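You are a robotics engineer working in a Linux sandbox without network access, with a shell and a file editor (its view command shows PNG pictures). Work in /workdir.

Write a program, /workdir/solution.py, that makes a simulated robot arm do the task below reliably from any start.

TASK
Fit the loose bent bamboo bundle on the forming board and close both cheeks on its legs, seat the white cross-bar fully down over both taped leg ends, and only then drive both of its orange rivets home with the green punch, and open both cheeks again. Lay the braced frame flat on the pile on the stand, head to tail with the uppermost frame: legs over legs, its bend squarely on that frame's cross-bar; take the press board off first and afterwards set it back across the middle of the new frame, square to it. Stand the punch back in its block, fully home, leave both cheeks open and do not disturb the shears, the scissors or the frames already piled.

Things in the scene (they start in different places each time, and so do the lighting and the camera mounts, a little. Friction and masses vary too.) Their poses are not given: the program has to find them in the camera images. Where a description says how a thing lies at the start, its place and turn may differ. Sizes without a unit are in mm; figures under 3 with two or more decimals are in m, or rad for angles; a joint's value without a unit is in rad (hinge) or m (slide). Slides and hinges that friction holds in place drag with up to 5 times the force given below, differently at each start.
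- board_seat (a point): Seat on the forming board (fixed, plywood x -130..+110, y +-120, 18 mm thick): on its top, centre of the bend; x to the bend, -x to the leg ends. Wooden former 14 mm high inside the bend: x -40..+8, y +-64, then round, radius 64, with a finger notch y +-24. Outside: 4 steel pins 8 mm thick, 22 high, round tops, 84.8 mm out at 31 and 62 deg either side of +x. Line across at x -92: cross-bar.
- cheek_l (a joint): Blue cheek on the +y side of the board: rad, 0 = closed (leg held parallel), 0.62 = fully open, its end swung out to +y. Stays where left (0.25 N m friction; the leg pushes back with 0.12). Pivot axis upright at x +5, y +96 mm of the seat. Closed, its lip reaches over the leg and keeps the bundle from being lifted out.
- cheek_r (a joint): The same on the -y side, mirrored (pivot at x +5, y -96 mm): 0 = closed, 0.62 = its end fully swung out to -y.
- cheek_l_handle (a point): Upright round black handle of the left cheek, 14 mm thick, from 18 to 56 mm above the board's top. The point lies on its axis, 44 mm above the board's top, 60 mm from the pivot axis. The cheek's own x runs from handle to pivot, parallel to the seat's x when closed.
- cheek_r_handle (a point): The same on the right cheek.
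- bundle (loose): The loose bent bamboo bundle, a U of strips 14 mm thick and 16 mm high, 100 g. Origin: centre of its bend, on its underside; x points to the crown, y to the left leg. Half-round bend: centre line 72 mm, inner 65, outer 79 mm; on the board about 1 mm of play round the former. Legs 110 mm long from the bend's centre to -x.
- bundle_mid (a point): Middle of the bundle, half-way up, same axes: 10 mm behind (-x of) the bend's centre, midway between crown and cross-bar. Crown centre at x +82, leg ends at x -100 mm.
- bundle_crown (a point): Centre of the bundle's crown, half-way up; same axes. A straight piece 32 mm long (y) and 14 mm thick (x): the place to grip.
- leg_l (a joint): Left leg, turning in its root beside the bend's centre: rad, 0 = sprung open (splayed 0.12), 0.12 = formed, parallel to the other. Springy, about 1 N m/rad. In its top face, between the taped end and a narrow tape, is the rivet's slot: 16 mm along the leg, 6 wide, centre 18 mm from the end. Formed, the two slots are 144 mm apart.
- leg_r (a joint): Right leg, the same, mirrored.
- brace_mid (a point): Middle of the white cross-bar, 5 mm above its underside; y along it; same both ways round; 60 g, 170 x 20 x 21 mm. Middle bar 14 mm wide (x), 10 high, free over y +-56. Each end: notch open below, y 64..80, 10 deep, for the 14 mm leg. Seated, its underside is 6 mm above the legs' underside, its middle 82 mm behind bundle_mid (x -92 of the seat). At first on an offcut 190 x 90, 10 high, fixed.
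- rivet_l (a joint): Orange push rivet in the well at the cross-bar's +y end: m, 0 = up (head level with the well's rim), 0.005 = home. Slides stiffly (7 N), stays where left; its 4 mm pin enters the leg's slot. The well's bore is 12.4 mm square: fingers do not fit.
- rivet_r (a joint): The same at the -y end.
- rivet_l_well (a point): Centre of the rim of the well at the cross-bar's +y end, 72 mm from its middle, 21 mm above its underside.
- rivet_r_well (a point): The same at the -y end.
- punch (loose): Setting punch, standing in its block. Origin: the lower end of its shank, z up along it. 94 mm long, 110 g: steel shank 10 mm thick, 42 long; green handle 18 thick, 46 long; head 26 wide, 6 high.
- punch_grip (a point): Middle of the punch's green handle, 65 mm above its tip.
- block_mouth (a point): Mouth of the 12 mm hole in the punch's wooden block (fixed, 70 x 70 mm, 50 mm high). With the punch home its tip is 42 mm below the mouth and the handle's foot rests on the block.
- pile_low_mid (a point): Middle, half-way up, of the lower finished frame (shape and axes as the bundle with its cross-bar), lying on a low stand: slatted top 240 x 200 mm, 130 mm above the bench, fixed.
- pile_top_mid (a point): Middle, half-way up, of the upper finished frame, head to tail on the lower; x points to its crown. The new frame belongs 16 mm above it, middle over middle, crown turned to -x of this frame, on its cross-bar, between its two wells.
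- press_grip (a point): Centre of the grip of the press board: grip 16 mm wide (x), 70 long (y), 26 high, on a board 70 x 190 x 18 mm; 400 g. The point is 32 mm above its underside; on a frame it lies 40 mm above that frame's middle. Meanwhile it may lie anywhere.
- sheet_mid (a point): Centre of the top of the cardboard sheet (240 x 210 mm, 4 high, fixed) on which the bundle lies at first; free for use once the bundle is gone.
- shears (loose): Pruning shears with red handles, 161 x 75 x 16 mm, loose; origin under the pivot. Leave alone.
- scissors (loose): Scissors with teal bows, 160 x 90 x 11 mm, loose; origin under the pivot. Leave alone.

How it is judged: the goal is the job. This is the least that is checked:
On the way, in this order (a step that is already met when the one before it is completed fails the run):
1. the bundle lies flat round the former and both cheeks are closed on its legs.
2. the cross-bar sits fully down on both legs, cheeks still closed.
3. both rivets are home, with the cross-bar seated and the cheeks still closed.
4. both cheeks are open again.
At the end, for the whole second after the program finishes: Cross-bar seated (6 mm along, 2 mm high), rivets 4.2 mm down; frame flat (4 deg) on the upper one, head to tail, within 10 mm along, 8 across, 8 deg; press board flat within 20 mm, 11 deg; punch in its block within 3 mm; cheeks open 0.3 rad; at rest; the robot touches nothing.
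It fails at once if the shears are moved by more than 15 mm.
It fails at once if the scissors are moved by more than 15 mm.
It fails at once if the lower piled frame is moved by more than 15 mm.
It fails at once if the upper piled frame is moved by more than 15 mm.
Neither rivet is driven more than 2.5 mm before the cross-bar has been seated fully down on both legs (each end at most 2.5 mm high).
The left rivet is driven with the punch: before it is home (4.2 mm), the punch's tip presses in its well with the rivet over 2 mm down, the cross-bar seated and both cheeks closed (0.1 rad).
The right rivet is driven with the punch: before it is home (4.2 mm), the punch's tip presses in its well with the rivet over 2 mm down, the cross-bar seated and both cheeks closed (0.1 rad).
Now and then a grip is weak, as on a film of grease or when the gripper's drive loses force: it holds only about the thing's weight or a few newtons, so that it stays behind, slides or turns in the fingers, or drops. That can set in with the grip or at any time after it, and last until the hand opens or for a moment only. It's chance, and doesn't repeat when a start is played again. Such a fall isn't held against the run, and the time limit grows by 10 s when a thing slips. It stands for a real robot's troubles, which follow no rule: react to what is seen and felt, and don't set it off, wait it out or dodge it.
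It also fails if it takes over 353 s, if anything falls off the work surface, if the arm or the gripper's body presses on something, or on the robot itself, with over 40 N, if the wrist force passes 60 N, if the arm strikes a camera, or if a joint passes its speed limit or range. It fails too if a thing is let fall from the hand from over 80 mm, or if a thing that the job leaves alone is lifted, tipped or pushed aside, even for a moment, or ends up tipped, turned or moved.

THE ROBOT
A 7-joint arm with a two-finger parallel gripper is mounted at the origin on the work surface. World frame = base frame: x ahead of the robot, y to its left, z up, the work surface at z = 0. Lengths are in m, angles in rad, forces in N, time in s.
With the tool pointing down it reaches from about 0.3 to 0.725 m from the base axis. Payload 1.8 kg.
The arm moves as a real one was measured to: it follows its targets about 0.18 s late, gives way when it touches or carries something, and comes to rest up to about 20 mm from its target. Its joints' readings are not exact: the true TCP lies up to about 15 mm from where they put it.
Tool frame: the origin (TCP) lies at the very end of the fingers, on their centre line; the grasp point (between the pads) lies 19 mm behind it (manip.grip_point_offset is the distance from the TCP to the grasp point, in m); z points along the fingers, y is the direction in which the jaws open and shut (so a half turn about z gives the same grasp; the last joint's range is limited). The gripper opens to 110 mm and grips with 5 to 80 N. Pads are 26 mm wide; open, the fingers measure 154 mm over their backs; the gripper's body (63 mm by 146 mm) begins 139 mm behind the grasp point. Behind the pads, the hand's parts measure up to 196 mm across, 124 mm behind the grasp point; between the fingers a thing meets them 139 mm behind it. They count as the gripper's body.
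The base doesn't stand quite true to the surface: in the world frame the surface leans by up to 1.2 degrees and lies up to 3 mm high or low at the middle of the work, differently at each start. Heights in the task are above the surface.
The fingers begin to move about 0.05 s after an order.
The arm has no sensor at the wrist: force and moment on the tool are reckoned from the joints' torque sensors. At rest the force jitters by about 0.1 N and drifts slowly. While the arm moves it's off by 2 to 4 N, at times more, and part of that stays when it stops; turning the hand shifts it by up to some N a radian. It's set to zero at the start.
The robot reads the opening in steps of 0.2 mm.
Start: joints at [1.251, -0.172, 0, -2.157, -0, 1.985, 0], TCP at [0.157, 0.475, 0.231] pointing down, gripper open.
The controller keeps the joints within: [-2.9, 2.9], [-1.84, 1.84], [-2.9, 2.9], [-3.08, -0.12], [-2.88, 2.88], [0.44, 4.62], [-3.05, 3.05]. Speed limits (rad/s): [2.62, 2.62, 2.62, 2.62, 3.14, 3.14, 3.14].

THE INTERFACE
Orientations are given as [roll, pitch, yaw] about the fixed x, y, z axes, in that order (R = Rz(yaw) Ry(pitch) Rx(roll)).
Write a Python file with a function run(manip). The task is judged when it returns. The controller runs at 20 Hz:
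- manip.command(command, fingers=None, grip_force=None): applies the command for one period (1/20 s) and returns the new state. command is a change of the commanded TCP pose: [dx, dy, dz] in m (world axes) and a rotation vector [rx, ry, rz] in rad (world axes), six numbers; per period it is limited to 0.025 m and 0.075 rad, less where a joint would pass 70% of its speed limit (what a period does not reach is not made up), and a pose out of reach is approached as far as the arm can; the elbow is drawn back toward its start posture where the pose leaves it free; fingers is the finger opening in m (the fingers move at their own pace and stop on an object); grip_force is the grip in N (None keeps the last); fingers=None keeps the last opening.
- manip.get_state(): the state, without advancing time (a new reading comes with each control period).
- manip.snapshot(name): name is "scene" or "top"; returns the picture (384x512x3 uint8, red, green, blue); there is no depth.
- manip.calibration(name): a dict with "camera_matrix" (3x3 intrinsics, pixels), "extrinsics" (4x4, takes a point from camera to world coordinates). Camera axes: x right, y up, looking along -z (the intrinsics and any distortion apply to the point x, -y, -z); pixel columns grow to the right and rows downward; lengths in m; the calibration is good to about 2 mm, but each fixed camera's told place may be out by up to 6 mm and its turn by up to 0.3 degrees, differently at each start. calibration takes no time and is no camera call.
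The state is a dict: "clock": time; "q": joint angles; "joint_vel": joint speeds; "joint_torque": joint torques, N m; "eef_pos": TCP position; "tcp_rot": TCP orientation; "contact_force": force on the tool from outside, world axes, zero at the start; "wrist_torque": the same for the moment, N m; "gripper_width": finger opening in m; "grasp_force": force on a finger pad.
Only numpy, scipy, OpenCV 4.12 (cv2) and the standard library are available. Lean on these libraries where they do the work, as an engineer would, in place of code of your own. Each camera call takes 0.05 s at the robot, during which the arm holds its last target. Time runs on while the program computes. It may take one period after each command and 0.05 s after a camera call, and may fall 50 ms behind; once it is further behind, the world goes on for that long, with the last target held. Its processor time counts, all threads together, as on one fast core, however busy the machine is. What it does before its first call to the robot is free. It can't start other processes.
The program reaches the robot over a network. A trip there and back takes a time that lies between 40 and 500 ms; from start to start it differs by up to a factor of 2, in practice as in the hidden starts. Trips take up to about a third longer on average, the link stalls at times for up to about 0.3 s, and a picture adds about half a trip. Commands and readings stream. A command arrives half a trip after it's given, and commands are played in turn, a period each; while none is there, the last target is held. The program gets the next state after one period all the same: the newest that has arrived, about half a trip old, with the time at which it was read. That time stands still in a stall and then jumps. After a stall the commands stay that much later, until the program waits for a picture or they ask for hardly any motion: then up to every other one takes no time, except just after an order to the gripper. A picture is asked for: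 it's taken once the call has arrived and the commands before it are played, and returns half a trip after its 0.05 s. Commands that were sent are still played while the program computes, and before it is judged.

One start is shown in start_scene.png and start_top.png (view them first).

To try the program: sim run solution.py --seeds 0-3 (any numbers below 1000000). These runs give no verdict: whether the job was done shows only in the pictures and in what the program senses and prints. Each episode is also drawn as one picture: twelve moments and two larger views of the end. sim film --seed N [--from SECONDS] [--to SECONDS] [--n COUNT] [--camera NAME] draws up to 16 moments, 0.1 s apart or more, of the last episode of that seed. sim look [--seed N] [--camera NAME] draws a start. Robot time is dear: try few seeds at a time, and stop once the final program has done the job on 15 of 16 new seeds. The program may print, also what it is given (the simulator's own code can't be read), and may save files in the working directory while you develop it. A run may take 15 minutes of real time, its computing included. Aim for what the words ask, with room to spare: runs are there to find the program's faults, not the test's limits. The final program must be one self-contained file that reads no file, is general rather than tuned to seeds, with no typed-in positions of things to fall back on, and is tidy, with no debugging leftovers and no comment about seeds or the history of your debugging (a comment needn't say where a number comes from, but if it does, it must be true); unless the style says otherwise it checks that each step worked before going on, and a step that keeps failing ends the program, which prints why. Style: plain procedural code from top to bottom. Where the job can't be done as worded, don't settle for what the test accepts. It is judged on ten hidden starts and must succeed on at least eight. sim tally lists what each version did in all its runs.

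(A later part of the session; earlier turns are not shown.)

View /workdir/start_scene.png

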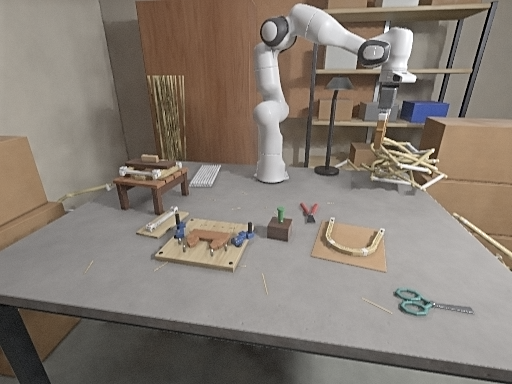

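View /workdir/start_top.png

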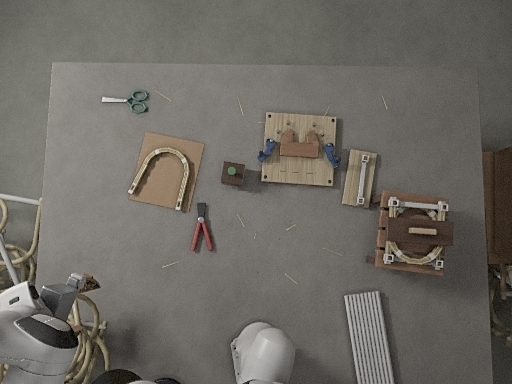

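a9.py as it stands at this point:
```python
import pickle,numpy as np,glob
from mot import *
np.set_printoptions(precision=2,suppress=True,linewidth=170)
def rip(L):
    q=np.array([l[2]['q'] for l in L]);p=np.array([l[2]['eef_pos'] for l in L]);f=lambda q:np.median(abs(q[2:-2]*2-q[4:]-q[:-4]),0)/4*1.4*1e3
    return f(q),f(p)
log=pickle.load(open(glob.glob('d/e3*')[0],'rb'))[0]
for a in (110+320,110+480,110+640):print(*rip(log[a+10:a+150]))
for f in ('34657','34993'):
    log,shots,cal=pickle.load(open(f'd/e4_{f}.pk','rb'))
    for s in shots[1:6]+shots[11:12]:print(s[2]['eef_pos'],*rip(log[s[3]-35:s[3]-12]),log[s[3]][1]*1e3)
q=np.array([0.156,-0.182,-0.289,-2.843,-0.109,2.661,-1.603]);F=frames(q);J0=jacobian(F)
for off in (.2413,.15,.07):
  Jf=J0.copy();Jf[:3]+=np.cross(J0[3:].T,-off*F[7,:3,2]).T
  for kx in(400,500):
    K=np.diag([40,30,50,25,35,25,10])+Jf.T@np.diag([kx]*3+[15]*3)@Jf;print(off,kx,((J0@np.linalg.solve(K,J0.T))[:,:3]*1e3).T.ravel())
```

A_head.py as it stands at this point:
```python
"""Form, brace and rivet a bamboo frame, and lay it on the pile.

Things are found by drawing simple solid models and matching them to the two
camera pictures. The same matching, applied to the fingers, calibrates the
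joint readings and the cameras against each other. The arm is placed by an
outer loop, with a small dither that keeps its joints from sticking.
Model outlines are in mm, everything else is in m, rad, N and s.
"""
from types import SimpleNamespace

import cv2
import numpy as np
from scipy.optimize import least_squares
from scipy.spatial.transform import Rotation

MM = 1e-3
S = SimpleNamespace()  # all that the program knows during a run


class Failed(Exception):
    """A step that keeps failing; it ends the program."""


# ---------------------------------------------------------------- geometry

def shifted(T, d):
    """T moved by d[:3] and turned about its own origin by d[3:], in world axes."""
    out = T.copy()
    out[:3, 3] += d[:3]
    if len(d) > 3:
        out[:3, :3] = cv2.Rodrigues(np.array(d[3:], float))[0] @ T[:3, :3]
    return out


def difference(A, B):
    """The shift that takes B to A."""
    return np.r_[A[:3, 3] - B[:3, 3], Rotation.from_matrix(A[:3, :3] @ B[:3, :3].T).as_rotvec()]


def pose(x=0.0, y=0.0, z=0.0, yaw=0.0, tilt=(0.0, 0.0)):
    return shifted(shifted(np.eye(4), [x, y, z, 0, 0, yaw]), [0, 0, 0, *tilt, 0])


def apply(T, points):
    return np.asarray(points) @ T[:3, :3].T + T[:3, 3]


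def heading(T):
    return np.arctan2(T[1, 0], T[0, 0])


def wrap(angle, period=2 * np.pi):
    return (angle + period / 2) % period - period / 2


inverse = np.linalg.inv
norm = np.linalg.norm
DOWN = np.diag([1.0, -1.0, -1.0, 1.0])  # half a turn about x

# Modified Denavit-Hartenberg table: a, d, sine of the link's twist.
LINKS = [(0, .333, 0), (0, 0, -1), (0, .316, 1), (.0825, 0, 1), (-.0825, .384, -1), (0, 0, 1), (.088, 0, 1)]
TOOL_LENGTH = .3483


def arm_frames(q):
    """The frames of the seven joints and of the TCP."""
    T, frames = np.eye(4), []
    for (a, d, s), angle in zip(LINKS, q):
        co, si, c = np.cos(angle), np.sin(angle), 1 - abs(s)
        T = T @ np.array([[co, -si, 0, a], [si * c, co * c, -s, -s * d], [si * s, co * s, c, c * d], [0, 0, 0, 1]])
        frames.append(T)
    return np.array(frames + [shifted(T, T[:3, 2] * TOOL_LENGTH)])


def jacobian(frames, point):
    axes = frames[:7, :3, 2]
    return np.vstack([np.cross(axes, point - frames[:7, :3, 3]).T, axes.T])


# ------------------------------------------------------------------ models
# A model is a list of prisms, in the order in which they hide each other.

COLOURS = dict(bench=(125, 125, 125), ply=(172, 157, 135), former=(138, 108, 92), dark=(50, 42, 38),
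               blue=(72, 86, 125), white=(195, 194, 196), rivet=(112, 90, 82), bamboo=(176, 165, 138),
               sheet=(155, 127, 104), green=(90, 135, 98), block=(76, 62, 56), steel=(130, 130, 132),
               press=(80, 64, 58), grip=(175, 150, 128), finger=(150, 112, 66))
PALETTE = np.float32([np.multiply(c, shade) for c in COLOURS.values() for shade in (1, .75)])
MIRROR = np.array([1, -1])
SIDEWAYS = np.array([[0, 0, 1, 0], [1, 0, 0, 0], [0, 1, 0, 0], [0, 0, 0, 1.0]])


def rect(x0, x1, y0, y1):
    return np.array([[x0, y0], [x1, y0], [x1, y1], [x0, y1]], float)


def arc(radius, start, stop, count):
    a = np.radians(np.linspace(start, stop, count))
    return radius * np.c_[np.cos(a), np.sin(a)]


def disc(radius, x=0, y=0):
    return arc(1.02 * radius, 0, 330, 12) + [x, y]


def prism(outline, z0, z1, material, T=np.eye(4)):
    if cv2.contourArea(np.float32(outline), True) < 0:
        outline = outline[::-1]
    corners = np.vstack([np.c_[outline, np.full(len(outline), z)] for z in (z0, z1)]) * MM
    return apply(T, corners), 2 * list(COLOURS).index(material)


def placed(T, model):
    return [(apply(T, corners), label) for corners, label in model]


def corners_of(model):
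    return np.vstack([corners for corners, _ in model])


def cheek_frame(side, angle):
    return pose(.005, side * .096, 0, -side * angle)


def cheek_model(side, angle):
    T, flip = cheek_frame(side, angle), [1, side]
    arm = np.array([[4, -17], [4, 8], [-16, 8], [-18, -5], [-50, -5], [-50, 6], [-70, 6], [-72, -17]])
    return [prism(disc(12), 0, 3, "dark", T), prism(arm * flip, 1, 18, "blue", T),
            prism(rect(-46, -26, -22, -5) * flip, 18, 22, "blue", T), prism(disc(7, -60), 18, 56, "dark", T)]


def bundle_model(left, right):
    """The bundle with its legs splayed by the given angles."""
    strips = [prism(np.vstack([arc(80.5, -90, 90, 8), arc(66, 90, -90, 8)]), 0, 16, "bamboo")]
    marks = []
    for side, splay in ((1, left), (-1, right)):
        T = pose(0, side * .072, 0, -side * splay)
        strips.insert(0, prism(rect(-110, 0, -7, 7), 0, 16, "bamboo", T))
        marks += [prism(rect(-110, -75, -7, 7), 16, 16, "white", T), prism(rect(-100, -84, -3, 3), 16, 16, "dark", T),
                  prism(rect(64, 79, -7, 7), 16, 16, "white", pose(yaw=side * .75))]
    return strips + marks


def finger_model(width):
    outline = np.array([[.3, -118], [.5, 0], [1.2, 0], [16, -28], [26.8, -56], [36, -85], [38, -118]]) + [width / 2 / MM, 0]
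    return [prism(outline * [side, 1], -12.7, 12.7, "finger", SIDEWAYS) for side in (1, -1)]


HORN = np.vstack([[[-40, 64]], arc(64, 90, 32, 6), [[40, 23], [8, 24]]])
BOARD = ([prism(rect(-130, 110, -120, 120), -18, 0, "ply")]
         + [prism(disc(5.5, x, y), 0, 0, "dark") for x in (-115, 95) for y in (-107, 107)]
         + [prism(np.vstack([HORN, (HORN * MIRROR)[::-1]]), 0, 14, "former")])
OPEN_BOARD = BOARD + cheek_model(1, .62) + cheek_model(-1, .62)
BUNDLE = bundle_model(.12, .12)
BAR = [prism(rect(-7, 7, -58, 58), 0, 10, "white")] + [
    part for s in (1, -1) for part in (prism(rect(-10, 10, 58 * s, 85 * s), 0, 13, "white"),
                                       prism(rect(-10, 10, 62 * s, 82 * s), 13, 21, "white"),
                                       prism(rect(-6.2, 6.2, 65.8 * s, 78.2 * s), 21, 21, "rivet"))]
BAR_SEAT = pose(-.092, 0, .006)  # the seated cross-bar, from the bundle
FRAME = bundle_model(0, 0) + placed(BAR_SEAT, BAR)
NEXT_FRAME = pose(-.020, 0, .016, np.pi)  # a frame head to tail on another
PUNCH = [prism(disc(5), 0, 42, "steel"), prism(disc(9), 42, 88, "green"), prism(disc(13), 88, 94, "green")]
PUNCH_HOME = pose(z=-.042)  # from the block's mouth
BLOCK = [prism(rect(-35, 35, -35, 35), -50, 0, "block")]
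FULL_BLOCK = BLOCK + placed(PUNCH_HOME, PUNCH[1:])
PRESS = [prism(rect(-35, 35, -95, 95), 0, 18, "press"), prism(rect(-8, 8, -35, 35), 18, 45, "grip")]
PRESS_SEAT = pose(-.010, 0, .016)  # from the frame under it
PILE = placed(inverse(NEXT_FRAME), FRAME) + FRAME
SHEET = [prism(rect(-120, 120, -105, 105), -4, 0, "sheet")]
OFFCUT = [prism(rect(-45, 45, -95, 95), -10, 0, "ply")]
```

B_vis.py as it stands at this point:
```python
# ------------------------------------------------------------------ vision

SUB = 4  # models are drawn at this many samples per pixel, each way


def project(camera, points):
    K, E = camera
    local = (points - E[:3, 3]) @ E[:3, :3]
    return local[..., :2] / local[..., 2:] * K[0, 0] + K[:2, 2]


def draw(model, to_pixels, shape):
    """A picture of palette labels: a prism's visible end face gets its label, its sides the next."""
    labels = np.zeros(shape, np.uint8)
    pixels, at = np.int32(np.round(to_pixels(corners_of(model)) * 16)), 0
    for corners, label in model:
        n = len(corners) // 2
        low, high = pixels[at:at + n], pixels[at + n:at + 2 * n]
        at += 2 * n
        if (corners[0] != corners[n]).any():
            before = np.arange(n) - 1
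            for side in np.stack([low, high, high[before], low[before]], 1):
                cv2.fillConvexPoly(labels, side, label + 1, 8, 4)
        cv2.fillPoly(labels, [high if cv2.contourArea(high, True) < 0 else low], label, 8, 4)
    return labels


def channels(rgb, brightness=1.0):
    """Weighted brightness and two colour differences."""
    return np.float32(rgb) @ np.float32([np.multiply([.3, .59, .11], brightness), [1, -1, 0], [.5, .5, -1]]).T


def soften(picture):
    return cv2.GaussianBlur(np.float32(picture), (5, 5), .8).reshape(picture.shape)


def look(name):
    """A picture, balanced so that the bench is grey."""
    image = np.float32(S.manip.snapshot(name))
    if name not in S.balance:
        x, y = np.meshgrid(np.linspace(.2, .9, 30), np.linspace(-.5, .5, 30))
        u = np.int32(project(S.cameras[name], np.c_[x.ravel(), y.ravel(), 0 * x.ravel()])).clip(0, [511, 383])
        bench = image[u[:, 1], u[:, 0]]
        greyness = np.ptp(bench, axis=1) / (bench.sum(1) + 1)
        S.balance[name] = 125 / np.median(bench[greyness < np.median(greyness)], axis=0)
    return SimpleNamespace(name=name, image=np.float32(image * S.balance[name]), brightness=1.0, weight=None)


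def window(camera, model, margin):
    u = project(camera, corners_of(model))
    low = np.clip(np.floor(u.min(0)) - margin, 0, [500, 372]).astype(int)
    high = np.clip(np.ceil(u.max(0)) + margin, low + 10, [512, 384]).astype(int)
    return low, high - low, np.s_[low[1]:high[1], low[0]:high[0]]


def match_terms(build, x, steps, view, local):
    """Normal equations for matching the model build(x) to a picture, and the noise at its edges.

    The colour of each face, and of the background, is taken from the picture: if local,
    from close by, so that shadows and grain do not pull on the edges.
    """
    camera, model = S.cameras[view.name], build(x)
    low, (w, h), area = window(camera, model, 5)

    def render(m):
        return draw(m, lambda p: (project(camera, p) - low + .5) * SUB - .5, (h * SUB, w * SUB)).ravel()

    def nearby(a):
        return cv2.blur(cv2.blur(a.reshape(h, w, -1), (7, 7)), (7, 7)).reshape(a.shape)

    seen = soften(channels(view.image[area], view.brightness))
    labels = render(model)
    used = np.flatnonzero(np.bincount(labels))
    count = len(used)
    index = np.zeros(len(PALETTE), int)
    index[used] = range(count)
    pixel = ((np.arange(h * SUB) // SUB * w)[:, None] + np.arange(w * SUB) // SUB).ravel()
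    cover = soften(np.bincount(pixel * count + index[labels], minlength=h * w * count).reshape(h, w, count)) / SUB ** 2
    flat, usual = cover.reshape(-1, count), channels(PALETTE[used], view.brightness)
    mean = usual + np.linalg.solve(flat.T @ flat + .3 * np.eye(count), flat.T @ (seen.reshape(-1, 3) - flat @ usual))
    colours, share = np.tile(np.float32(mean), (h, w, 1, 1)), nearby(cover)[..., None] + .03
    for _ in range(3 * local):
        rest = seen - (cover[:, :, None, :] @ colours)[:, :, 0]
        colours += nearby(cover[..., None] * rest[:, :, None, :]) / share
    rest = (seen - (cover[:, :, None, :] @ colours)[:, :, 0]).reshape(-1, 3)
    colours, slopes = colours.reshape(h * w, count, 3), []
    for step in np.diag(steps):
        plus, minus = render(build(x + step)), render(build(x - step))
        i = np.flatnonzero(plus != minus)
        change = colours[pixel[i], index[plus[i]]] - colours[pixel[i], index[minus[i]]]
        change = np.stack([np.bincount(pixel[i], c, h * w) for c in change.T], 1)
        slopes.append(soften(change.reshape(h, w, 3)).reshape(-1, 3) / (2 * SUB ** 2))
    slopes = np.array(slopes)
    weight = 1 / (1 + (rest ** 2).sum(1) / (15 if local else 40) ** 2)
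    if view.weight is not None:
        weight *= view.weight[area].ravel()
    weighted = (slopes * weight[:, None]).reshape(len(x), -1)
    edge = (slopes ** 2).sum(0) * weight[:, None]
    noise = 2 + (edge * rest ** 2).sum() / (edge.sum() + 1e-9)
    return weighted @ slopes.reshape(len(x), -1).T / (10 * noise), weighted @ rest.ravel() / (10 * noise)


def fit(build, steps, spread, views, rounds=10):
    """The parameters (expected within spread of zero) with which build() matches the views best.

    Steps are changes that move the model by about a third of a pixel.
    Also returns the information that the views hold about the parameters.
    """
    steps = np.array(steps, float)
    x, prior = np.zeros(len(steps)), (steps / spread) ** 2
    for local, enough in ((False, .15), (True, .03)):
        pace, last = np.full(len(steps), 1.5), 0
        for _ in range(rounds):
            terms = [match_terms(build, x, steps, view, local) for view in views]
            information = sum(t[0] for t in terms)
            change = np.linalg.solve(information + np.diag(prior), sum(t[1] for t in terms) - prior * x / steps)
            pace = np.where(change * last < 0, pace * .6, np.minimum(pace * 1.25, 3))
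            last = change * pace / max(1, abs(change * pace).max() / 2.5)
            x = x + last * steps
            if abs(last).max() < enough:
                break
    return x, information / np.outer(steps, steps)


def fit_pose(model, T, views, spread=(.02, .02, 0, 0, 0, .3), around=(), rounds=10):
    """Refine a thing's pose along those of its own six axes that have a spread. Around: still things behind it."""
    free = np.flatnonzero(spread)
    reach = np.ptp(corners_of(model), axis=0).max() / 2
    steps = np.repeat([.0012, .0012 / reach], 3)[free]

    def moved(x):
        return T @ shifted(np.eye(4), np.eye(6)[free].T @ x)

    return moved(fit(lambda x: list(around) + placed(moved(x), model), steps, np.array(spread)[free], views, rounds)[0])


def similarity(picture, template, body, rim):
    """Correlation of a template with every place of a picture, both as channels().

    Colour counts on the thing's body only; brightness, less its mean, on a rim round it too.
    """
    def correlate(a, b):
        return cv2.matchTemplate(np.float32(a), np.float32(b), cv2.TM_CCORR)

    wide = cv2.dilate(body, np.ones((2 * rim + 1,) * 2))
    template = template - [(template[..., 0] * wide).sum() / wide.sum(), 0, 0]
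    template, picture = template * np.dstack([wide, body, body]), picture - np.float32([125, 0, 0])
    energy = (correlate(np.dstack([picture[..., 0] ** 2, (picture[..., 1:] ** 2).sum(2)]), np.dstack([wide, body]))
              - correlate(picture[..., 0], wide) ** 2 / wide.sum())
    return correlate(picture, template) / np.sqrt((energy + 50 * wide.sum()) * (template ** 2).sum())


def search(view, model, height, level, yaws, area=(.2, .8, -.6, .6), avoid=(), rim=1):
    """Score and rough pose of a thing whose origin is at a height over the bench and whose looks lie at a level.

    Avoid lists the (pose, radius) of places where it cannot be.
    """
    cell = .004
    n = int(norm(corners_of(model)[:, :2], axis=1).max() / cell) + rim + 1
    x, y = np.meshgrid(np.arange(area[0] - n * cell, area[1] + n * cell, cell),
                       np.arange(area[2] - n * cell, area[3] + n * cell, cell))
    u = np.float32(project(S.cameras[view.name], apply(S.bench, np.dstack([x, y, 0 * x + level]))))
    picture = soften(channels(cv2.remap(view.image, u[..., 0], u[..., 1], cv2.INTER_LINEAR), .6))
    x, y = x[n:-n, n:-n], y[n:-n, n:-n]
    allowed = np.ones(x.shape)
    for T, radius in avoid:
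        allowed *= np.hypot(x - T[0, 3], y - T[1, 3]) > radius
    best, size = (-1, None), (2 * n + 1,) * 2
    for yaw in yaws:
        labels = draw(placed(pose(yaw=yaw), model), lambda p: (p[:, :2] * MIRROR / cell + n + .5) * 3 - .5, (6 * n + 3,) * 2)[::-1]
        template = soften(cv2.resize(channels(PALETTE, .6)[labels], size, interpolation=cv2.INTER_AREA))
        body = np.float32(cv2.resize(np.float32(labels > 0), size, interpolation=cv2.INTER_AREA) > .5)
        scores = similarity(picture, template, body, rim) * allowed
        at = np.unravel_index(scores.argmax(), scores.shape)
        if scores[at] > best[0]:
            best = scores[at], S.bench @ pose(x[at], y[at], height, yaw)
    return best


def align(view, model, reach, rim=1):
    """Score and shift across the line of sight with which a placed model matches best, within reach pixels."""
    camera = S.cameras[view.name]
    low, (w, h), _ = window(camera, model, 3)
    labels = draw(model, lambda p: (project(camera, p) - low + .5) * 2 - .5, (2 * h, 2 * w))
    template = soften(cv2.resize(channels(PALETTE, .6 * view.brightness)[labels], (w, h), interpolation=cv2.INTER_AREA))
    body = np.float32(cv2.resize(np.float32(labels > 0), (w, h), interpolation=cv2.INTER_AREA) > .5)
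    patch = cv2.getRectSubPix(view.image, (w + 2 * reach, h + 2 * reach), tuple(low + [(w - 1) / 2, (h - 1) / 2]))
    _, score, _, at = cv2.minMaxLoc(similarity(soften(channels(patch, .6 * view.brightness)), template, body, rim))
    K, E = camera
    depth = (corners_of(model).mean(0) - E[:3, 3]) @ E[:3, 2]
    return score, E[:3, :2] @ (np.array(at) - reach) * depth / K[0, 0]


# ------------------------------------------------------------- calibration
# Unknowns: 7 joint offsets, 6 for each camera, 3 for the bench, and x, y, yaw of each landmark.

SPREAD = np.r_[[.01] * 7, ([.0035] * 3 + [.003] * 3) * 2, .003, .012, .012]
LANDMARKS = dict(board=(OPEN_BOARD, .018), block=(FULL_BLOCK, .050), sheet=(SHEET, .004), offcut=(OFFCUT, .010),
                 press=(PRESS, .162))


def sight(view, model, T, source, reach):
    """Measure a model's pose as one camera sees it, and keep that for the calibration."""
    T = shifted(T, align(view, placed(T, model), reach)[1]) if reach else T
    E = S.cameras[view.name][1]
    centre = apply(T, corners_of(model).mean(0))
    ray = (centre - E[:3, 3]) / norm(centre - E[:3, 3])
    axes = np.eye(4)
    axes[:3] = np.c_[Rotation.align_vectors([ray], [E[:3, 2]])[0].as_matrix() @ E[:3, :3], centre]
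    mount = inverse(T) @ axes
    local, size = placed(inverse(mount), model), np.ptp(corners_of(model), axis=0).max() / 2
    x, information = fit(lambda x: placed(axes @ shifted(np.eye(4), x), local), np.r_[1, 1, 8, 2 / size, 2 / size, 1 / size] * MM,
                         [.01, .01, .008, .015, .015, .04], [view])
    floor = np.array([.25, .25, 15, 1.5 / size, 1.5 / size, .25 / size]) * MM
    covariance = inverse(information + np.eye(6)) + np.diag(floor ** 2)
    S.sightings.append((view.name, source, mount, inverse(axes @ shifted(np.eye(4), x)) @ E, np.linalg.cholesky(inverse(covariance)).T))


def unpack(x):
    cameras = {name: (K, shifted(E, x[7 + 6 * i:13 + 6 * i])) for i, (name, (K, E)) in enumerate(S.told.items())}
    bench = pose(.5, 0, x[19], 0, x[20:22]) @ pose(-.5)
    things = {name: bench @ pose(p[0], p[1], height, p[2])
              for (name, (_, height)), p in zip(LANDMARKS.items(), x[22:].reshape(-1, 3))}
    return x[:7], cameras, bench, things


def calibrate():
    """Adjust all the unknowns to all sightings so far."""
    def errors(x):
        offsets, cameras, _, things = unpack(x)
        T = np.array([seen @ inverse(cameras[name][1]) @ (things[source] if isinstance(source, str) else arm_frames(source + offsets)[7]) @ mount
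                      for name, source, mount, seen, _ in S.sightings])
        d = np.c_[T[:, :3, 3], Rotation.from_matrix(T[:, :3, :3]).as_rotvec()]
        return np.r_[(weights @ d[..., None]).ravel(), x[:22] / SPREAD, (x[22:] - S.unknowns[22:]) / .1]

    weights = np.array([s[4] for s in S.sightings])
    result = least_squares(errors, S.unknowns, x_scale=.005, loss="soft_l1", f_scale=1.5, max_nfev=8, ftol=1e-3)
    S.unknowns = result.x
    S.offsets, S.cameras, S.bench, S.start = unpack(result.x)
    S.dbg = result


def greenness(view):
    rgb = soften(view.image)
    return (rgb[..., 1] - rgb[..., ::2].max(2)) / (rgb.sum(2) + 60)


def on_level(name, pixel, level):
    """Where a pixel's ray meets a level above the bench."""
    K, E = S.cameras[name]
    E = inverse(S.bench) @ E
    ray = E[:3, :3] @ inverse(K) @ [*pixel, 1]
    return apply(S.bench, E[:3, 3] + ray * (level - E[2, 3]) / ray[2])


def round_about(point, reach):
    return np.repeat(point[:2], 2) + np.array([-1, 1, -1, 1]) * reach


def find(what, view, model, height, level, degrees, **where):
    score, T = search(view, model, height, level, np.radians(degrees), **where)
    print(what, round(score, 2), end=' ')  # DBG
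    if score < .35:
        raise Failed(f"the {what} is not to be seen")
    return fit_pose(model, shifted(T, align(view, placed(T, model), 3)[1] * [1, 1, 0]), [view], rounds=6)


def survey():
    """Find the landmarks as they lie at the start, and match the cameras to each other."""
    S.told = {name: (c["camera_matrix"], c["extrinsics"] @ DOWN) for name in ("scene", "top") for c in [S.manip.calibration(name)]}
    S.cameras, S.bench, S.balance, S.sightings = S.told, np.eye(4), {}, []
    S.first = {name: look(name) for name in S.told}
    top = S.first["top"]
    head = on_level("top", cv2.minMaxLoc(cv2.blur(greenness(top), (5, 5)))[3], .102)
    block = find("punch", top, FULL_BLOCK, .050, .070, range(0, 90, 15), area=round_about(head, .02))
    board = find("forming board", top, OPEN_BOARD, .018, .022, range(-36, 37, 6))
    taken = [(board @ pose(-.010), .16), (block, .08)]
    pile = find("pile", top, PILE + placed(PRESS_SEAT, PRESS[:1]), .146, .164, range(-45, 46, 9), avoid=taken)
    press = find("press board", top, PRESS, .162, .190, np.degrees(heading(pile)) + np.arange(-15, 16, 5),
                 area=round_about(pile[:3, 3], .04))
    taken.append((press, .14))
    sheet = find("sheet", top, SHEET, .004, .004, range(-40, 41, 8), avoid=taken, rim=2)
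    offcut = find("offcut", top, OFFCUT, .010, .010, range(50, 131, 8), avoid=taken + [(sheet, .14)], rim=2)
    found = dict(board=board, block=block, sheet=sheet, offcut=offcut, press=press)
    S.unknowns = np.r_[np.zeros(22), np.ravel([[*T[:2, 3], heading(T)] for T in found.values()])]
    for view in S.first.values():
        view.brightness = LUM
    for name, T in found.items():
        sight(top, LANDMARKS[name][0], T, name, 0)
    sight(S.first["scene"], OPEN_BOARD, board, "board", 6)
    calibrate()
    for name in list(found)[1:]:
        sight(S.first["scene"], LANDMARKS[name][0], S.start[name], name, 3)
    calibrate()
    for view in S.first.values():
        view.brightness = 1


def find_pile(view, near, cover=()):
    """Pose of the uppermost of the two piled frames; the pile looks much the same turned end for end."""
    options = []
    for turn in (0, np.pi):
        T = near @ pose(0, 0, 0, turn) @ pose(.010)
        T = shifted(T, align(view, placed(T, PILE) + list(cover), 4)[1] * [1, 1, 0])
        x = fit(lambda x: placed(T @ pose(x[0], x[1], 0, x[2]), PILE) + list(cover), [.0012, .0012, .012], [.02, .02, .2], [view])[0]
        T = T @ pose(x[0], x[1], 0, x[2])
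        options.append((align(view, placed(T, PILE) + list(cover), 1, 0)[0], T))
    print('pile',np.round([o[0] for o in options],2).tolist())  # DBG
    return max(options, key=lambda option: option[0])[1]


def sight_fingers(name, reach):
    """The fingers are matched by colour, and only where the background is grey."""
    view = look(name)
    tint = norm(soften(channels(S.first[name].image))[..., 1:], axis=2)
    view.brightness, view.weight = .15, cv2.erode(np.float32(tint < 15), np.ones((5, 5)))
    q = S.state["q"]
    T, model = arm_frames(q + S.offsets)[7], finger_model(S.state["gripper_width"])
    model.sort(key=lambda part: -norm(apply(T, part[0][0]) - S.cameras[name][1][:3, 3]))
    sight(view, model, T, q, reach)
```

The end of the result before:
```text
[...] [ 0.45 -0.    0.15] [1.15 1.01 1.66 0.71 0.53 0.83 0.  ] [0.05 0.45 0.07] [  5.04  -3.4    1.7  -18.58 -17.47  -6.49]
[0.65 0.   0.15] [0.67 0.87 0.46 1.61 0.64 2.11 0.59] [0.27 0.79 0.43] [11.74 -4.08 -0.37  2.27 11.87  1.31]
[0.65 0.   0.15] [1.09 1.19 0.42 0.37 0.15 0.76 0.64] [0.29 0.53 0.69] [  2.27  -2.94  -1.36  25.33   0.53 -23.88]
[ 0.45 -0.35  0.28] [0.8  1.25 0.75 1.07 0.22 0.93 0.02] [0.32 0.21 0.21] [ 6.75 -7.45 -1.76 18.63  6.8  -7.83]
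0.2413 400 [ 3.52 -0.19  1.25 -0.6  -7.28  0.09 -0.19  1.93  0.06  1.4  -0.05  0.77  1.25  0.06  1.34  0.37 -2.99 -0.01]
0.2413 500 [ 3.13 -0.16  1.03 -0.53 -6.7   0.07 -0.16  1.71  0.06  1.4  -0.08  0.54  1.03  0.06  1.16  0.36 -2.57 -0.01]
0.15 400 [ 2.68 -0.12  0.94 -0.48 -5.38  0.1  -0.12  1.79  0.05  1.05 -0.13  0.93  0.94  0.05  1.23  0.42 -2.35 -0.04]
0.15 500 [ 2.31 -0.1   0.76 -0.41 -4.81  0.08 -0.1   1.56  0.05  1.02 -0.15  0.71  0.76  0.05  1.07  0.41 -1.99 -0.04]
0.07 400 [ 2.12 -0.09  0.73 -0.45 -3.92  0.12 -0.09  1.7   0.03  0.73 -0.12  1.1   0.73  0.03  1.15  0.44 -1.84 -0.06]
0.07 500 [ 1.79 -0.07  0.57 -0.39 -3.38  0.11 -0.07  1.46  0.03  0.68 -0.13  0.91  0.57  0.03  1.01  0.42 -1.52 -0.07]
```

```bash
cd /workdir; cat >> a9.py <<'E'
def KJ(q):
    F=frames(q);J0=jacobian(F);Jf=J0.copy();Jf[:3]+=np.cross(J0[3:].T,-.2413*F[7,:3,2]).T
    return np.diag([40,30,50,25,35,25,10])+Jf.T@np.diag([400]*3+[15]*3)@Jf,J0
print()
l3=pickle.load(open(glob.glob('d/e3*')[0],'rb'))[0];K,J=KJ(l3[-1][2]['q']);print(K@np.linalg.pinv(J)@np.r_[0,0,0,.02,.025,.015])
for s in shots[1:6]+shots[11:12]:
    K,J=KJ(s[2]['q']);print(K@np.linalg.pinv(J)@J@DITHER,rip(log[s[3]-35:s[3]-12])[0])
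    for tau in ([-.6,2.2,-.7,.9,.9,-.9,-.5],):
        A=K@np.linalg.pinv(J);d=np.linalg.lstsq(A,tau,rcond=None)[0];print('   ',d*1e3,A@d)
E
python3 a9.py | tail -13
```

```text
[-0.91  1.41 -1.16  0.96  0.81 -0.99 -0.59]
[-2.41  3.48 -2.4  -0.46  0.67 -1.03 -0.27] [0.41 1.66 1.03 1.38 0.65 1.54 0.51]
    [ 1.06  2.54 -1.22 -0.9  29.46 13.75] [-0.67  2.2  -0.63  0.9   0.9  -0.9  -0.5 ]
[-1.8   2.25 -2.58  0.72  0.77 -0.94 -0.13] [0.48 1.16 2.51 0.84 1.31 1.01 1.75]
    [ 1.38  0.03 -2.81 10.89 30.12  3.93] [-0.28  2.18 -0.99  0.9   0.77 -0.91 -0.29]
[-1.8   2.31 -2.53  0.68  0.8  -0.94 -0.14] [1.15 1.01 1.66 0.71 0.53 0.83 0.  ]
    [ 1.44  0.57 -2.77 13.5  29.8   4.89] [-0.3   2.19 -0.97  0.9   0.78 -0.9  -0.32]
[-3.57  4.23 -2.56 -0.96  0.58 -1.21 -0.21] [0.67 0.87 0.46 1.61 0.64 2.11 0.59]
    [ 2.84  0.99 -2.92 14.71 19.99  4.44] [-0.97  2.19 -0.28  0.9   0.68 -0.9  -0.24]
[-3.49  4.16 -2.48 -0.93  0.57 -1.2  -0.21] [1.09 1.19 0.42 0.37 0.15 0.76 0.64]
    [ 2.93  0.85 -2.94 14.04 19.93  4.53] [-0.97  2.19 -0.27  0.9   0.68 -0.89 -0.24]
[-2.31  3.34 -2.28 -0.41  0.65 -1.02 -0.27] [0.8  1.25 0.75 1.07 0.22 0.93 0.02]
    [ 2.58 -0.73 -1.27 26.92  9.16 13.38] [-0.68  2.2  -0.62  0.9   0.9  -0.9  -0.5 ]
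```

```bash
cd /workdir; python3 - <<'E'
s=open('A_head.py').read()
a=s.index("    arm = np.array");b=s.index("def bundle_model")
s=s[:a]+'''    arm = np.array([[6, -16], [6, 12], [-17, 12], [-17, -1], [-50, -1], [-50, 3], [-72, 3], [-72, -16]])
    return [prism(arm * flip, 1, 18, "blue", T), prism(rect(-50, -29, -23, -1) * flip, 18, 22, "blue", T),
            prism(disc(7, -60), 18, 56, "dark", T)]


'''+s[b:]
s=s.replace('disc(5.5, x, y), 0, 0, "dark") for x in (-115, 95) for y in (-107, 107)','disc(5, x, y), 0, 2, "dark") for x in (-115, 95) for y in (-107.5, 107.5)').replace("cheek_model(1, .62) + cheek_model(-1, .62)","cheek_model(1, .52) + cheek_model(-1, .52)")
open('A_head.py','w').write(s)
s=open('B_vis.py').read()
a=s.index("# ------------------------------------------------------------- calibration");b=s.index("def sight(")
s=s[:a]+'''# ------------------------------------------------------------- calibration
# Unknowns: 7 joint offsets, 6 for each camera, 3 for the bench, the joints' give under load,
# and x, y, yaw of each landmark.

SPREAD = np.r_[[.01] * 7, ([.0035] * 3 + [.003] * 3) * 2, .003, .012, .012, .002]
LANDMARKS = dict(board=(OPEN_BOARD, .018), block=(FULL_BLOCK, .050))


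def true_frames(state, x):
    return arm_frames(state["q"] + x[:7] - x[22] * state["joint_torque"] / 10)


'''+s[b:]
s=s.replace("x[22:].reshape","x[23:].reshape").replace("    return x[:7], cameras, bench, things","    return cameras, bench, things")
a=s.index("def calibrate");b=s.index("def greenness")
s=s[:a]+'''def calibrate():
    """Adjust all the unknowns to all sightings and touches so far."""
    def errors(x):
        cameras, bench, things = unpack(x)
        T = np.array([seen @ inverse(cameras[name][1]) @ (things[source] if isinstance(source, str) else true_frames(source, x)[7]) @ mount
                      for name, source, mount, seen, _ in S.sightings])
        d = np.c_[T[:, :3, 3], Rotation.from_matrix(T[:, :3, :3]).as_rotvec()]
        heights = [(inverse(bench) @ true_frames(state, x)[7])[2, 3] - level for state, level in S.touches]
        return np.r_[(weights @ d[..., None]).ravel(), np.divide(heights, .0002), x[:23] / SPREAD, (x[23:] - S.unknowns[23:]) / .1]

    weights = np.array([s[4] for s in S.sightings])
    result = least_squares(errors, S.unknowns, x_scale=.005, loss="soft_l1", f_scale=1.5, max_nfev=8, ftol=1e-3)
    S.unknowns = result.x
    S.cameras, S.bench, things = unpack(result.x)
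    S.board, S.block = things["board"], things["block"]
    S.dbg = result  # DBG


'''+s[b:]
s=s.replace("S.cameras, S.bench, S.balance, S.sightings = S.told, np.eye(4), {}, []","S.cameras, S.bench, S.balance, S.sightings, S.touches = S.told, np.eye(4), {}, [], []")
a=s.index("    press = find(");b=s.index("def find_pile")
s=s[:a]+'''    S.pile = pile @ pose(-.010)
    taken.append((S.pile, .14))
    S.sheet = find("sheet", top, SHEET, .004, .004, range(-40, 41, 8), avoid=taken, rim=2)
    S.offcut = find("offcut", top, OFFCUT, .010, .010, range(50, 131, 8), avoid=taken + [(S.sheet, .14)], rim=2)
    S.unknowns = np.r_[np.zeros(23), board[:2, 3], heading(board), block[:2, 3], heading(block)]
    sight(top, OPEN_BOARD, board, "board", 0)
    sight(top, FULL_BLOCK, block, "block", 0)
    sight(S.first["scene"], OPEN_BOARD, board, "board", 6)
    calibrate()
    sight(S.first["scene"], FULL_BLOCK, S.block, "block", 3)


'''+s[b:]
s=s.replace('''    q = S.state["q"]
    T, model = arm_frames(q + S.offsets)[7], finger_model(S.state["gripper_width"])''','''    tick(dither=0)
    T, model = true_frames(S.state, S.unknowns)[7], finger_model(S.state["gripper_width"])''').replace("sight(view, model, T, q, reach)","sight(view, model, T, S.state, reach)")
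open('B_vis.py','w').write(s)
E
cat > C_mot.py <<'E'
# ------------------------------------------------------------------ motion

PERIOD = .05
LAG = 8  # periods from a command until its effect is read
JOINT_STIFFNESS = np.diag([40, 30, 50, 25, 35, 25, 10])
FLANGE_STIFFNESS = np.diag([430] * 3 + [15] * 3)
DITHER_TORQUE = np.array([-1.1, 1.7, -1.15, 1.0, .85, -1.0, -.45])  # about each joint's friction
UP = np.array([0, 0, 1.0])


def start_arm():
    S.state = S.manip.get_state()
    S.frames = true_frames(S.state, S.unknowns)
    S.target, S.sent = S.frames[7], arm_frames(S.state["q"])[7]
    S.bias, S.axis, S.beat, S.opening, S.squeeze = np.zeros(6), None, 0, .11, 20
    S.past = [SimpleNamespace(target=S.target, bias=S.bias, tcp=S.target, force=S.state["contact_force"])] * 16


def tcp():
    """The true pose of the TCP, averaged over one cycle of the dither."""
    last = S.past[-1].tcp
    return shifted(last, np.mean([difference(p.tcp, last) for p in S.past[-4:]], axis=0))


def force(count=4):
    return np.mean([p.force for p in S.past[-count:]], axis=0)


def tick(dither=1.0, servo=1.0):
    """One period: steer toward S.target. Along S.axis, if there is one, the tool may be blocked."""
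    J, flange = (jacobian(S.frames, S.frames[7, :3, 3] - back * S.frames[7, :3, 2]) for back in (0, TOOL_LENGTH - .107))
    K = JOINT_STIFFNESS + flange.T @ FLANGE_STIFFNESS @ flange
    S.give = J @ np.linalg.solve(K, J[:3].T)
    S.beat += 1
    shake = np.linalg.lstsq(K @ np.linalg.pinv(J) / DITHER_TORQUE[:, None], np.ones(7), rcond=None)[0]
    extra = shake * dither * (1 if S.beat % 4 < 2 else -1)

    due = S.past[-LAG - 1]
    error = difference(due.target, tcp())
    pace = difference(S.target, S.past[0].target) / (len(S.past) * PERIOD)
    change = error - (S.bias - due.bias)
    if S.axis is not None:
        # A blocked tool would bend the soft arm sideways; lead the command so that it only pushes.
        along = np.r_[S.axis, 0, 0, 0]
        blocked = max(0, error @ along - .0005 - .15 * abs(pace @ along))
        extra += blocked * (S.give @ S.axis / (S.axis @ S.give[:3] @ S.axis) - along)
        change -= (change @ along) * along
        pace -= (pace @ along) * along
    if norm(pace[:3]) < .02 and norm(pace[3:]) < .03:
        S.bias = np.clip(S.bias + .11 * servo * change, -np.repeat([.03, .06], 3), np.repeat([.03, .06], 3))

    misreading = difference(arm_frames(S.state["q"])[7], S.frames[7])
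    step = difference(shifted(S.target, S.bias + misreading + extra), S.sent)
    step /= max(1, norm(step[:3]) / .024, norm(step[3:]) / .074)
    S.state = S.manip.command(step, fingers=S.opening, grip_force=S.squeeze)
    S.sent = shifted(S.sent, step)
    S.frames = true_frames(S.state, S.unknowns)
    S.past = S.past[1:] + [SimpleNamespace(target=S.target, bias=S.bias, tcp=S.frames[7], force=S.state["contact_force"])]


def rest(periods):
    for _ in range(periods):
        tick(dither=0, servo=0)


def settle(tolerance=.0004):
    """Wait until the tool is at its target."""
    good = 0
    for _ in range(80):
        tick()
        error = difference(S.target, tcp())
        good = good + 1 if max(norm(error[:2]), abs(error[2]) / 2, norm(error[3:]) * .06) < tolerance else 0
        if good >= 4:
            break


def polar(T):
    """A tool pose as radius, azimuth, height, spin of the hand from the arm's plane, and two tilts."""
    tilt = Rotation.align_vectors([T[:3, 2]], [-UP])[0]
    azimuth = np.arctan2(T[1, 3], T[0, 3])
    spin = wrap(heading(tilt.inv().as_matrix() @ T[:3, :3]) - azimuth)
    return np.r_[np.hypot(*T[:2, 3]), azimuth, T[2, 3], spin, tilt.as_rotvec()[:2]]


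def from_polar(p):
    return pose(p[0] * np.cos(p[1]), p[0] * np.sin(p[1]), p[2], p[1] + p[3], p[4:]) @ DOWN


def move(*waypoints, speed=.4):
    """Glide through tool poses, rounding the corners; the dither sets in toward the end."""
    points = np.array([polar(T) for T in (S.target, *waypoints)])
    legs = np.diff(points, axis=0)
    lengths = np.maximum(norm(legs[:, :3] * [1, .55, 1], axis=1) / speed, norm(np.c_[legs[:, 1] + legs[:, 3], legs[:, 4:]], axis=1) / 1.2)
    times = np.maximum(1.5 * lengths, .25 + 2.5 * np.sqrt(norm(legs[:, :3], axis=1)) * .7)
    starts = np.r_[0, np.cumsum(times[:-1] - .35 * np.minimum(times[:-1], times[1:]))]
    total = starts[-1] + times[-1]
    for t in np.arange(1, total / PERIOD + 1) * PERIOD:
        u = np.clip((t - starts) / times, 0, 1)
        S.target = from_polar(points[0] + (u * u * (3 - 2 * u)) @ legs)
        tick(dither=float(total - t < .5 or speed < .1))


def raised(T, height):
    return shifted(T, S.bench[:3, 2] * height)


def travel(goal, radius=.07, hang=0.0):
    """Go up, across and down to goal, clear of everything, with a load of that radius that hangs that far below the TCP."""
    a, b = polar(S.target), polar(goal)
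    path = np.array([from_polar(a + (b - a) * u)[:2, 3] for u in np.linspace(0, 1, 12)])
    level = .085
    for T, size, top in ((S.block, .03, .125), (S.pile, .16, .245)):
        if norm(path - T[:2, 3], axis=1).min() < size + radius:
            level = max(level, top)
    level += hang + .01
    over = [shifted(T, UP * (level - T[2, 3])) for T in (S.target, goal)]
    move(*[T for T, end in zip(over, (S.target, goal)) if end[2, 3] < level - .002], goal)


def push(direction, reach, newtons, speed=.02, dither=1.0):
    """Advance until the tool is stopped with that force, or has gone reach. Returns the pose it got to."""
    start, zero = tcp()[:3, 3], force(12)
    S.axis = direction
    for _ in range(400):
        give, now = direction @ S.give[:3] @ direction, tcp()[:3, 3]
        sensed = (zero - force()) @ direction
        bent = (S.past[-LAG].target[:3, 3] - now) @ direction / give
        felt = min(sensed, 1.5 * bent + 1)
        if felt > newtons or sensed > 48 or bent > 1.6 * newtons + 3 or (now - start) @ direction > reach:
            break
        S.target = shifted(S.target, direction * PERIOD * min(speed, 1.1 * give * (newtons + 4 - felt)))
        tick(dither, servo=float(bent < 2.5))
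    print('   push %.1f s sensed %.1f bent %.1f lateral %s'%(_*.05,sensed,bent,np.round(force()-zero,1)))  # DBG
    return tcp()


def ease_off(back=0.0):
    """End a push: take the force off and draw back a little."""
    start = S.target
    excess = (start[:3, 3] - tcp()[:3, 3]) @ S.axis + back
    periods = 4 + int(abs(excess) / .003)
    for i in range(periods + LAG):
        S.target = shifted(start, -S.axis * excess * min(1, (i + 1) / periods))
        tick(dither=0, servo=0)
    S.axis = None


def jaws(opening, squeeze=None):
    """Move the fingers and wait until they have stopped. Returns the opening."""
    S.opening, S.squeeze = opening, squeeze or S.squeeze
    rest(8)
    for _ in range(20):
        before = S.state["gripper_width"]
        rest(3)
        if abs(S.state["gripper_width"] - before) < .0003:
            break
    return S.state["gripper_width"]


E
cat > D_task.py <<'E'
# --------------------------------------------------------------------- job

ACROSS = pose(yaw=np.pi / 2) @ DOWN  # tool pointing down with its jaws along x


def say(*words):
    print(f"{S.state['clock']:5.1f} s:", *words)


def height(T):
    return (inverse(S.bench) @ T)[2, 3]


def touch(T):
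    """Feel for the surface at T with shut fingers, for the calibration."""
    S.opening = 0
    travel(raised(T @ ACROSS, .010))
    settle(.002)
    push(-UP, .025, 4)
    rest(4)
    say('touch',round((height(tcp())-height(T))*1e3,1))  # DBG
    S.touches.append((S.state, height(T)))
    ease_off(.003)
    calibrate()


def calibrate_arm():
    side = np.sign(S.sheet[1, 3])
    shows = [(pose(.80, .15, .30, 0, (0, -1)), ("top", "scene")), (pose(.80, -.12, .30, .9, (0, -1)), ("top", "scene")),
             (pose(.66, -.04, .15, 0), ("scene",)), (pose(.66, .04, .15, 1.57), ("scene",)),
             (pose(.31, 0, .15, 1.57, (-.7 * side, 0)), ("top", "scene")), (pose(.40, 0, .11, .8), ("scene",))]
    for i, (T, cameras) in enumerate(shows):
        move(T @ DOWN)
        rest(12)
        for name in cameras:
            sight_fingers(name, 9 if i < 1 else 4)
        if i in (0, 4):
            calibrate()
    calibrate()
    touch(S.board @ pose(.092))
    touch(S.board @ pose(-.085))
    touch(S.sheet @ pose(-.03))


def on_bench(T, level):
    return S.bench @ pose(T[0, 3], T[1, 3], level, heading(T))


def grasp(T, opening, squeeze, approach=.035):
    S.opening = opening
    travel(raised(T, approach))
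    settle(.003)
    move(T, speed=.06)
    settle()
    w = jaws(0, squeeze)
    say('grasp',w,np.round(difference(tcp(),T)*1e3,1))  # DBG
    return w


def release(opening, rise=.05):
    jaws(opening)
    move(raised(S.target, rise))


def insert(T, depth, offsets, newtons=5):
    for offset in offsets:
        start = raised(shifted(T, S.board[:3, :2] @ offset * MM), depth + .003)
        move(start, speed=.08)
        settle(.0003)
        got = push(-S.bench[:3, 2], depth + .008, newtons)
        say('insert',offset,np.round(difference(got,T)*1e3,1))  # DBG
        if height(got) - height(T) < .0025:
            return True
        ease_off(.002)
    return False


def swing(side, angle, closing):
    S.opening = 0
    middle = .25
    way = (S.board @ cheek_frame(side, middle))[:3, 1] * side * (-1 if closing else 1)
    handle = S.board @ cheek_frame(side, angle) @ pose(-.06, 0, .028)
    T = handle @ pose(yaw=side * (angle - middle)) @ ACROSS
    T = shifted(T, -way * .025)
    travel(raised(T, .04))
    settle(.003)
    move(T, speed=.1)
    settle(.002)
    got = push(way, .045 if closing else .03, 29, .035)
    say('swing',side,np.round((inverse(S.board)@got)[:3,3]*1e3,1))  # DBG
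    ease_off(.006)
    move(raised(S.target, .045))


def stand_clear(side):
    travel(from_polar([.5, side * .85, .28, 1.0, 0, 0]))
    rest(4)
    return look("top")


def run(manip):
    cv2.setNumThreads(1)
    S.manip = manip
    survey()
    start_arm()
    calibrate_arm()
    say('cal',np.round(S.unknowns[:23]*1e3,1),np.round(norm(S.dbg.fun[:6*len(S.sightings)].reshape(-1,6),axis=1),1),np.round(S.dbg.fun[6*len(S.sightings):][:3],1))  # DBG
    top = S.first["top"]
    bundle = find("bundle", top, BUNDLE, .004, .02, range(-48, 49, 6), area=round_about(S.sheet[:3, 3], .07))
    bar = find("cross-bar", top, BAR, .010, .025, np.degrees(heading(S.offcut)) + np.arange(-24, 25, 6), area=round_about(S.offcut[:3, 3], .035))
    crown = pose(.072, 0, .002) @ ACROSS
    grasp(bundle @ crown, .04, 70)
    T = S.board @ pose(.0005) @ crown
    travel(raised(T, .065), .19)
    insert(T, .022, [(0, 0), (1.5, 0), (1, 1.5), (1, -1.5)])
    ease_off()
    release(.035)
    for side in (1, -1):
        swing(side, .52, True)
    view = stand_clear(np.sign(bar[1, 3] - S.board[1, 3]))
    look('scene')
    B = fit_pose(bundle_model(0, 0), S.board, [view], around=BOARD)
    say('bundle',np.round(difference(inverse(S.board)@B,np.eye(4))*1e3,1))
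    bar = fit_pose(BAR, bar, [top])
    mid = pose(z=.001) @ ACROSS
    grasp(bar @ pose(yaw=np.pi) @ mid, .04, 80)
    T = S.board @ BAR_SEAT @ mid
    travel(raised(T, .06), .09)
    insert(T, .010, [(0, 0), (0, 1.3), (0, -1.3), (0, 2.6), (0, -2.6)])
    say('seat',np.round(difference(push(-UP, .004, 12, dither=0),T)*1e3,1))
    ease_off()
    release(.035)
    view = stand_clear(np.sign(S.block[1, 3] - S.board[1, 3]))
    look('scene')
    bar = fit_pose(BAR, S.board @ BAR_SEAT, [view], around=BOARD + bundle_model(0,0) and placed(S.board, BOARD + bundle_model(0, 0)))
    say('bar',np.round(difference(inverse(S.board)@bar,BAR_SEAT)*1e3,1))
    handle = pose(z=.046) @ ACROSS
    home = on_bench(S.block, .05) @ pose(yaw=heading(S.board) - heading(S.block)) @ PUNCH_HOME @ handle
    grasp(home, .05, 80, .06)
    move(raised(home, .055), speed=.06)
    look('scene')
    for side in (1, -1):
        T = bar @ pose(0, side * .072, .021) @ handle
        travel(raised(T, .02), .03, .046)
        for offset in [(0, 0), (1.8, 0), (-1.8, 0), (0, 1.8), (0, -1.8)]:
            move(raised(shifted(T, S.board[:3, :2] @ offset * MM), .003), speed=.08)
            settle(.0003)
            look('scene')
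            a = push(-UP, .008, 3)
            b = push(-UP, .008, 38, dither=0)
            say('rivet',offset,np.round(difference(a,T)*1e3,1),np.round(difference(b,T)*1e3,1),S.state['gripper_width'])
            ease_off(.002)
            if height(b) - height(T) < -.004:
                break
        move(raised(T, .02), speed=.08)
    travel(raised(home, .06), .03, .046)
    insert(home, .042, [(0, 0), (1.3, 0), (-1.3, 0), (0, 1.3), (0, -1.3)])
    ease_off()
    release(.05, .06)
    stand_clear(1); look('scene')
E
cat > dbg.py <<'E'

import pickle as _pk, traceback as _tb
_run=run
def run(manip):
    np.set_printoptions(precision=2,suppress=True,linewidth=200)
    log=[];shots=[]
    class M:
        def calibration(s,n):return manip.calibration(n)
        def get_state(s):return manip.get_state()
        def snapshot(s,n):
            a=manip.snapshot(n);shots.append((n,a,len(log)));return a
        def command(s,*a,**k):
            st=manip.command(*a,**k);log.append((S.target,S.bias,st,S.frames[7]));return st
    try:_run(M())
    except Exception:print(_tb.format_exc())
    finally:
        d={k:v for k,v in vars(S).items() if k not in('manip','dbg')}
        _pk.dump((log,shots,d),open('d/r_%d.pk'%int(manip.calibration('top')['extrinsics'][0,3]*1e5),'wb'));print('log',int(manip.calibration('top')['extrinsics'][0,3]*1e5))
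E
cat > mk.sh <<'E'
cat A_head.py B_vis.py C_mot.py D_task.py > all.py; cat all.py dbg.py > dev.py; grep -v '# DBG' all.py > solution.py
E
sh mk.sh; time sim run dev.py --seeds 0
```

```text
seed 0: stopped at 111.83 s: the force at the wrist passed 60 N (111.83 s, 3.23 s of it while the program computed)
  peaks (forces smoothed over 0.04 s; joint_speed as a share of its limit): {'wrist_N': 60.26, 'joint_speed': 0.72}
  printed:
    punch 0.78 forming board 0.9 pile 0.74 sheet 0.89 offcut 0.78    push 1.4 s sensed 4.5 bent 4.9 lateral [-1.2  1.1  4.5]
     26.2 s: touch 1.3
       push 0.8 s sensed 4.4 bent 5.3 lateral [-2.1  0.8  4.4]
     34.1 s: touch 15.4
       push 1.1 s sensed 7.0 bent 2.2 lateral [-2.1 -3.4  7. ]
     43.2 s: touch -0.3
     43.9 s: cal [  8.2  21.9 -18.1 -16.3   9.    3.3  -2.4  -4.    0.9 -10.1 -12.4   5.2   1.8 -12.6  -1.1   4.2  -2.2  -4.5  -4.8   8.    9.4  -0.1  -3.1] [ 0.9  0.6  1.6  1.8  2.4 12.1  4.5  3.6  4.3  2.2  6.6 11.2 10.9] [-0.5  2.9 -0.1]
    bundle 0.82 cross-bar 0.6  55.6 s: grasp 0.0005369999999999999 [ 144.     2.    -2.   380.6 -177.7   -8.1]
       push 2.5 s sensed 19.8 bent 2.8 lateral [-10.8   3.1  19.8]
     65.3 s: insert (0, 0) [  15.4    2.5   -9.1  373.  -499.1    3.9]
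       push 4.0 s sensed 29.1 bent 30.6 lateral [ 1.1 29.3  4.9]
     81.8 s: swing 1 [-54.7 122.  -19.6]
       push 3.8 s sensed 20.8 bent 9.7 lateral [ 11.7 -17.8 -16.9]
     99.0 s: swing -1 [-71.  -71.   -6.3]
    103.6 s: bundle [ 0.5  1.1  0.   0.  -0.  11.7]
seed 0 drawn, picture: /workdir/pics/film_24_0.png
1 run

real	4m7.763s
user	0m0.040s
sys	0m0.016s
```

View /workdir/pics/film_24_0.png

```bash
cd /workdir; ls d/r_*; sim tally | tail -3
```

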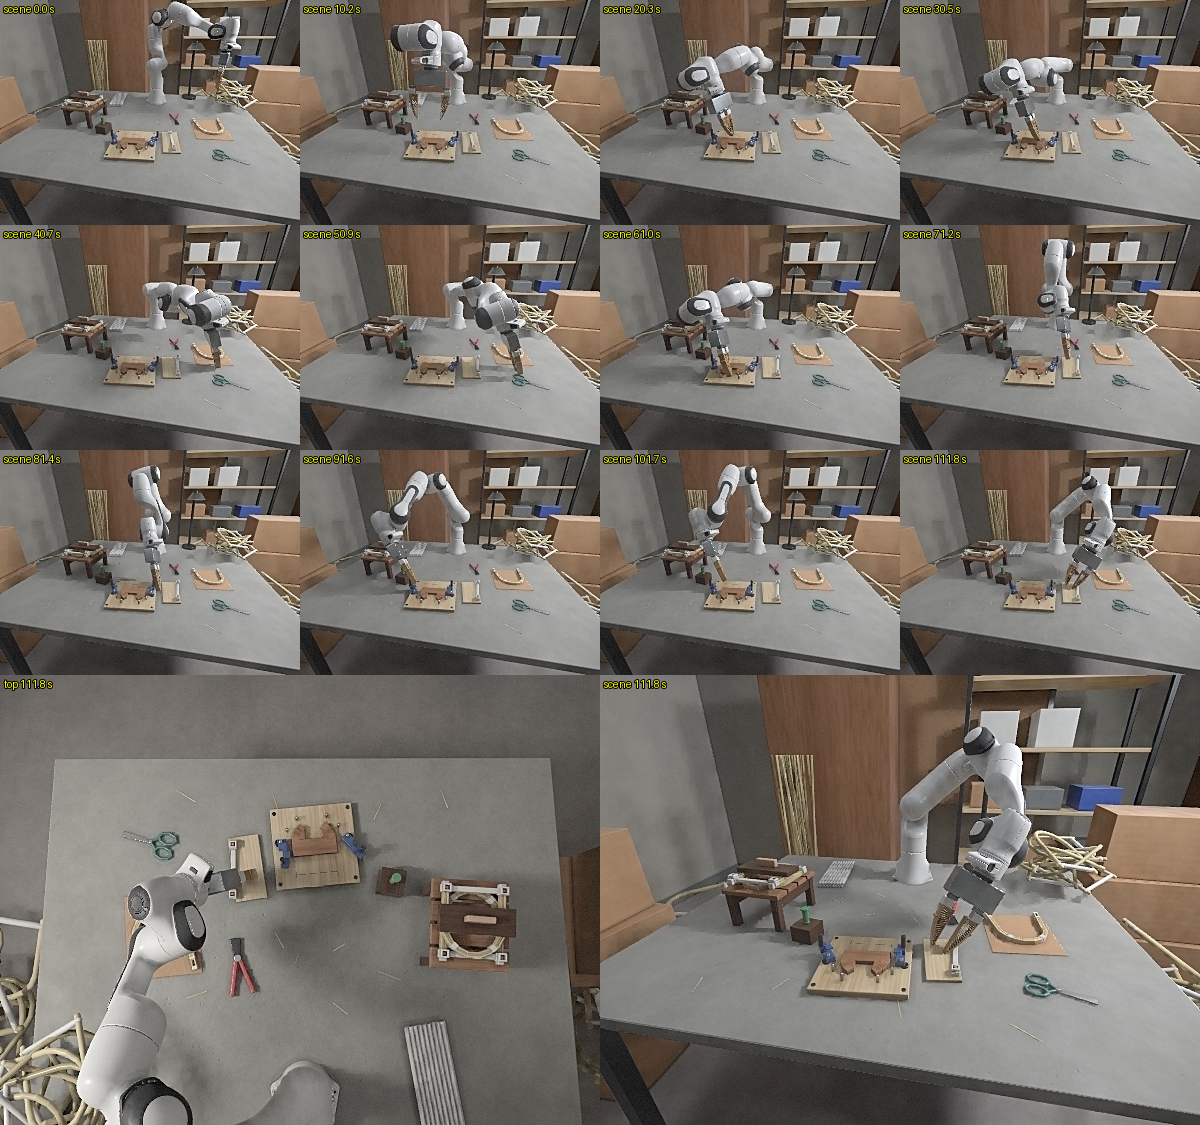

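```text
version 6, e4.py: 2 runs, on seeds 0-1; peak wrist force 40 N, highest fall 0 mm, largest shift of a thing to be left alone 0 mm
version 7, dev.py: 1 runs, on seeds 0; peak wrist force 60 N, highest fall 0 mm, largest shift of a thing to be left alone 1 mm
The program as it stands hasn't run.
ls: cannot access 'd/r_*': No such file or directory
```

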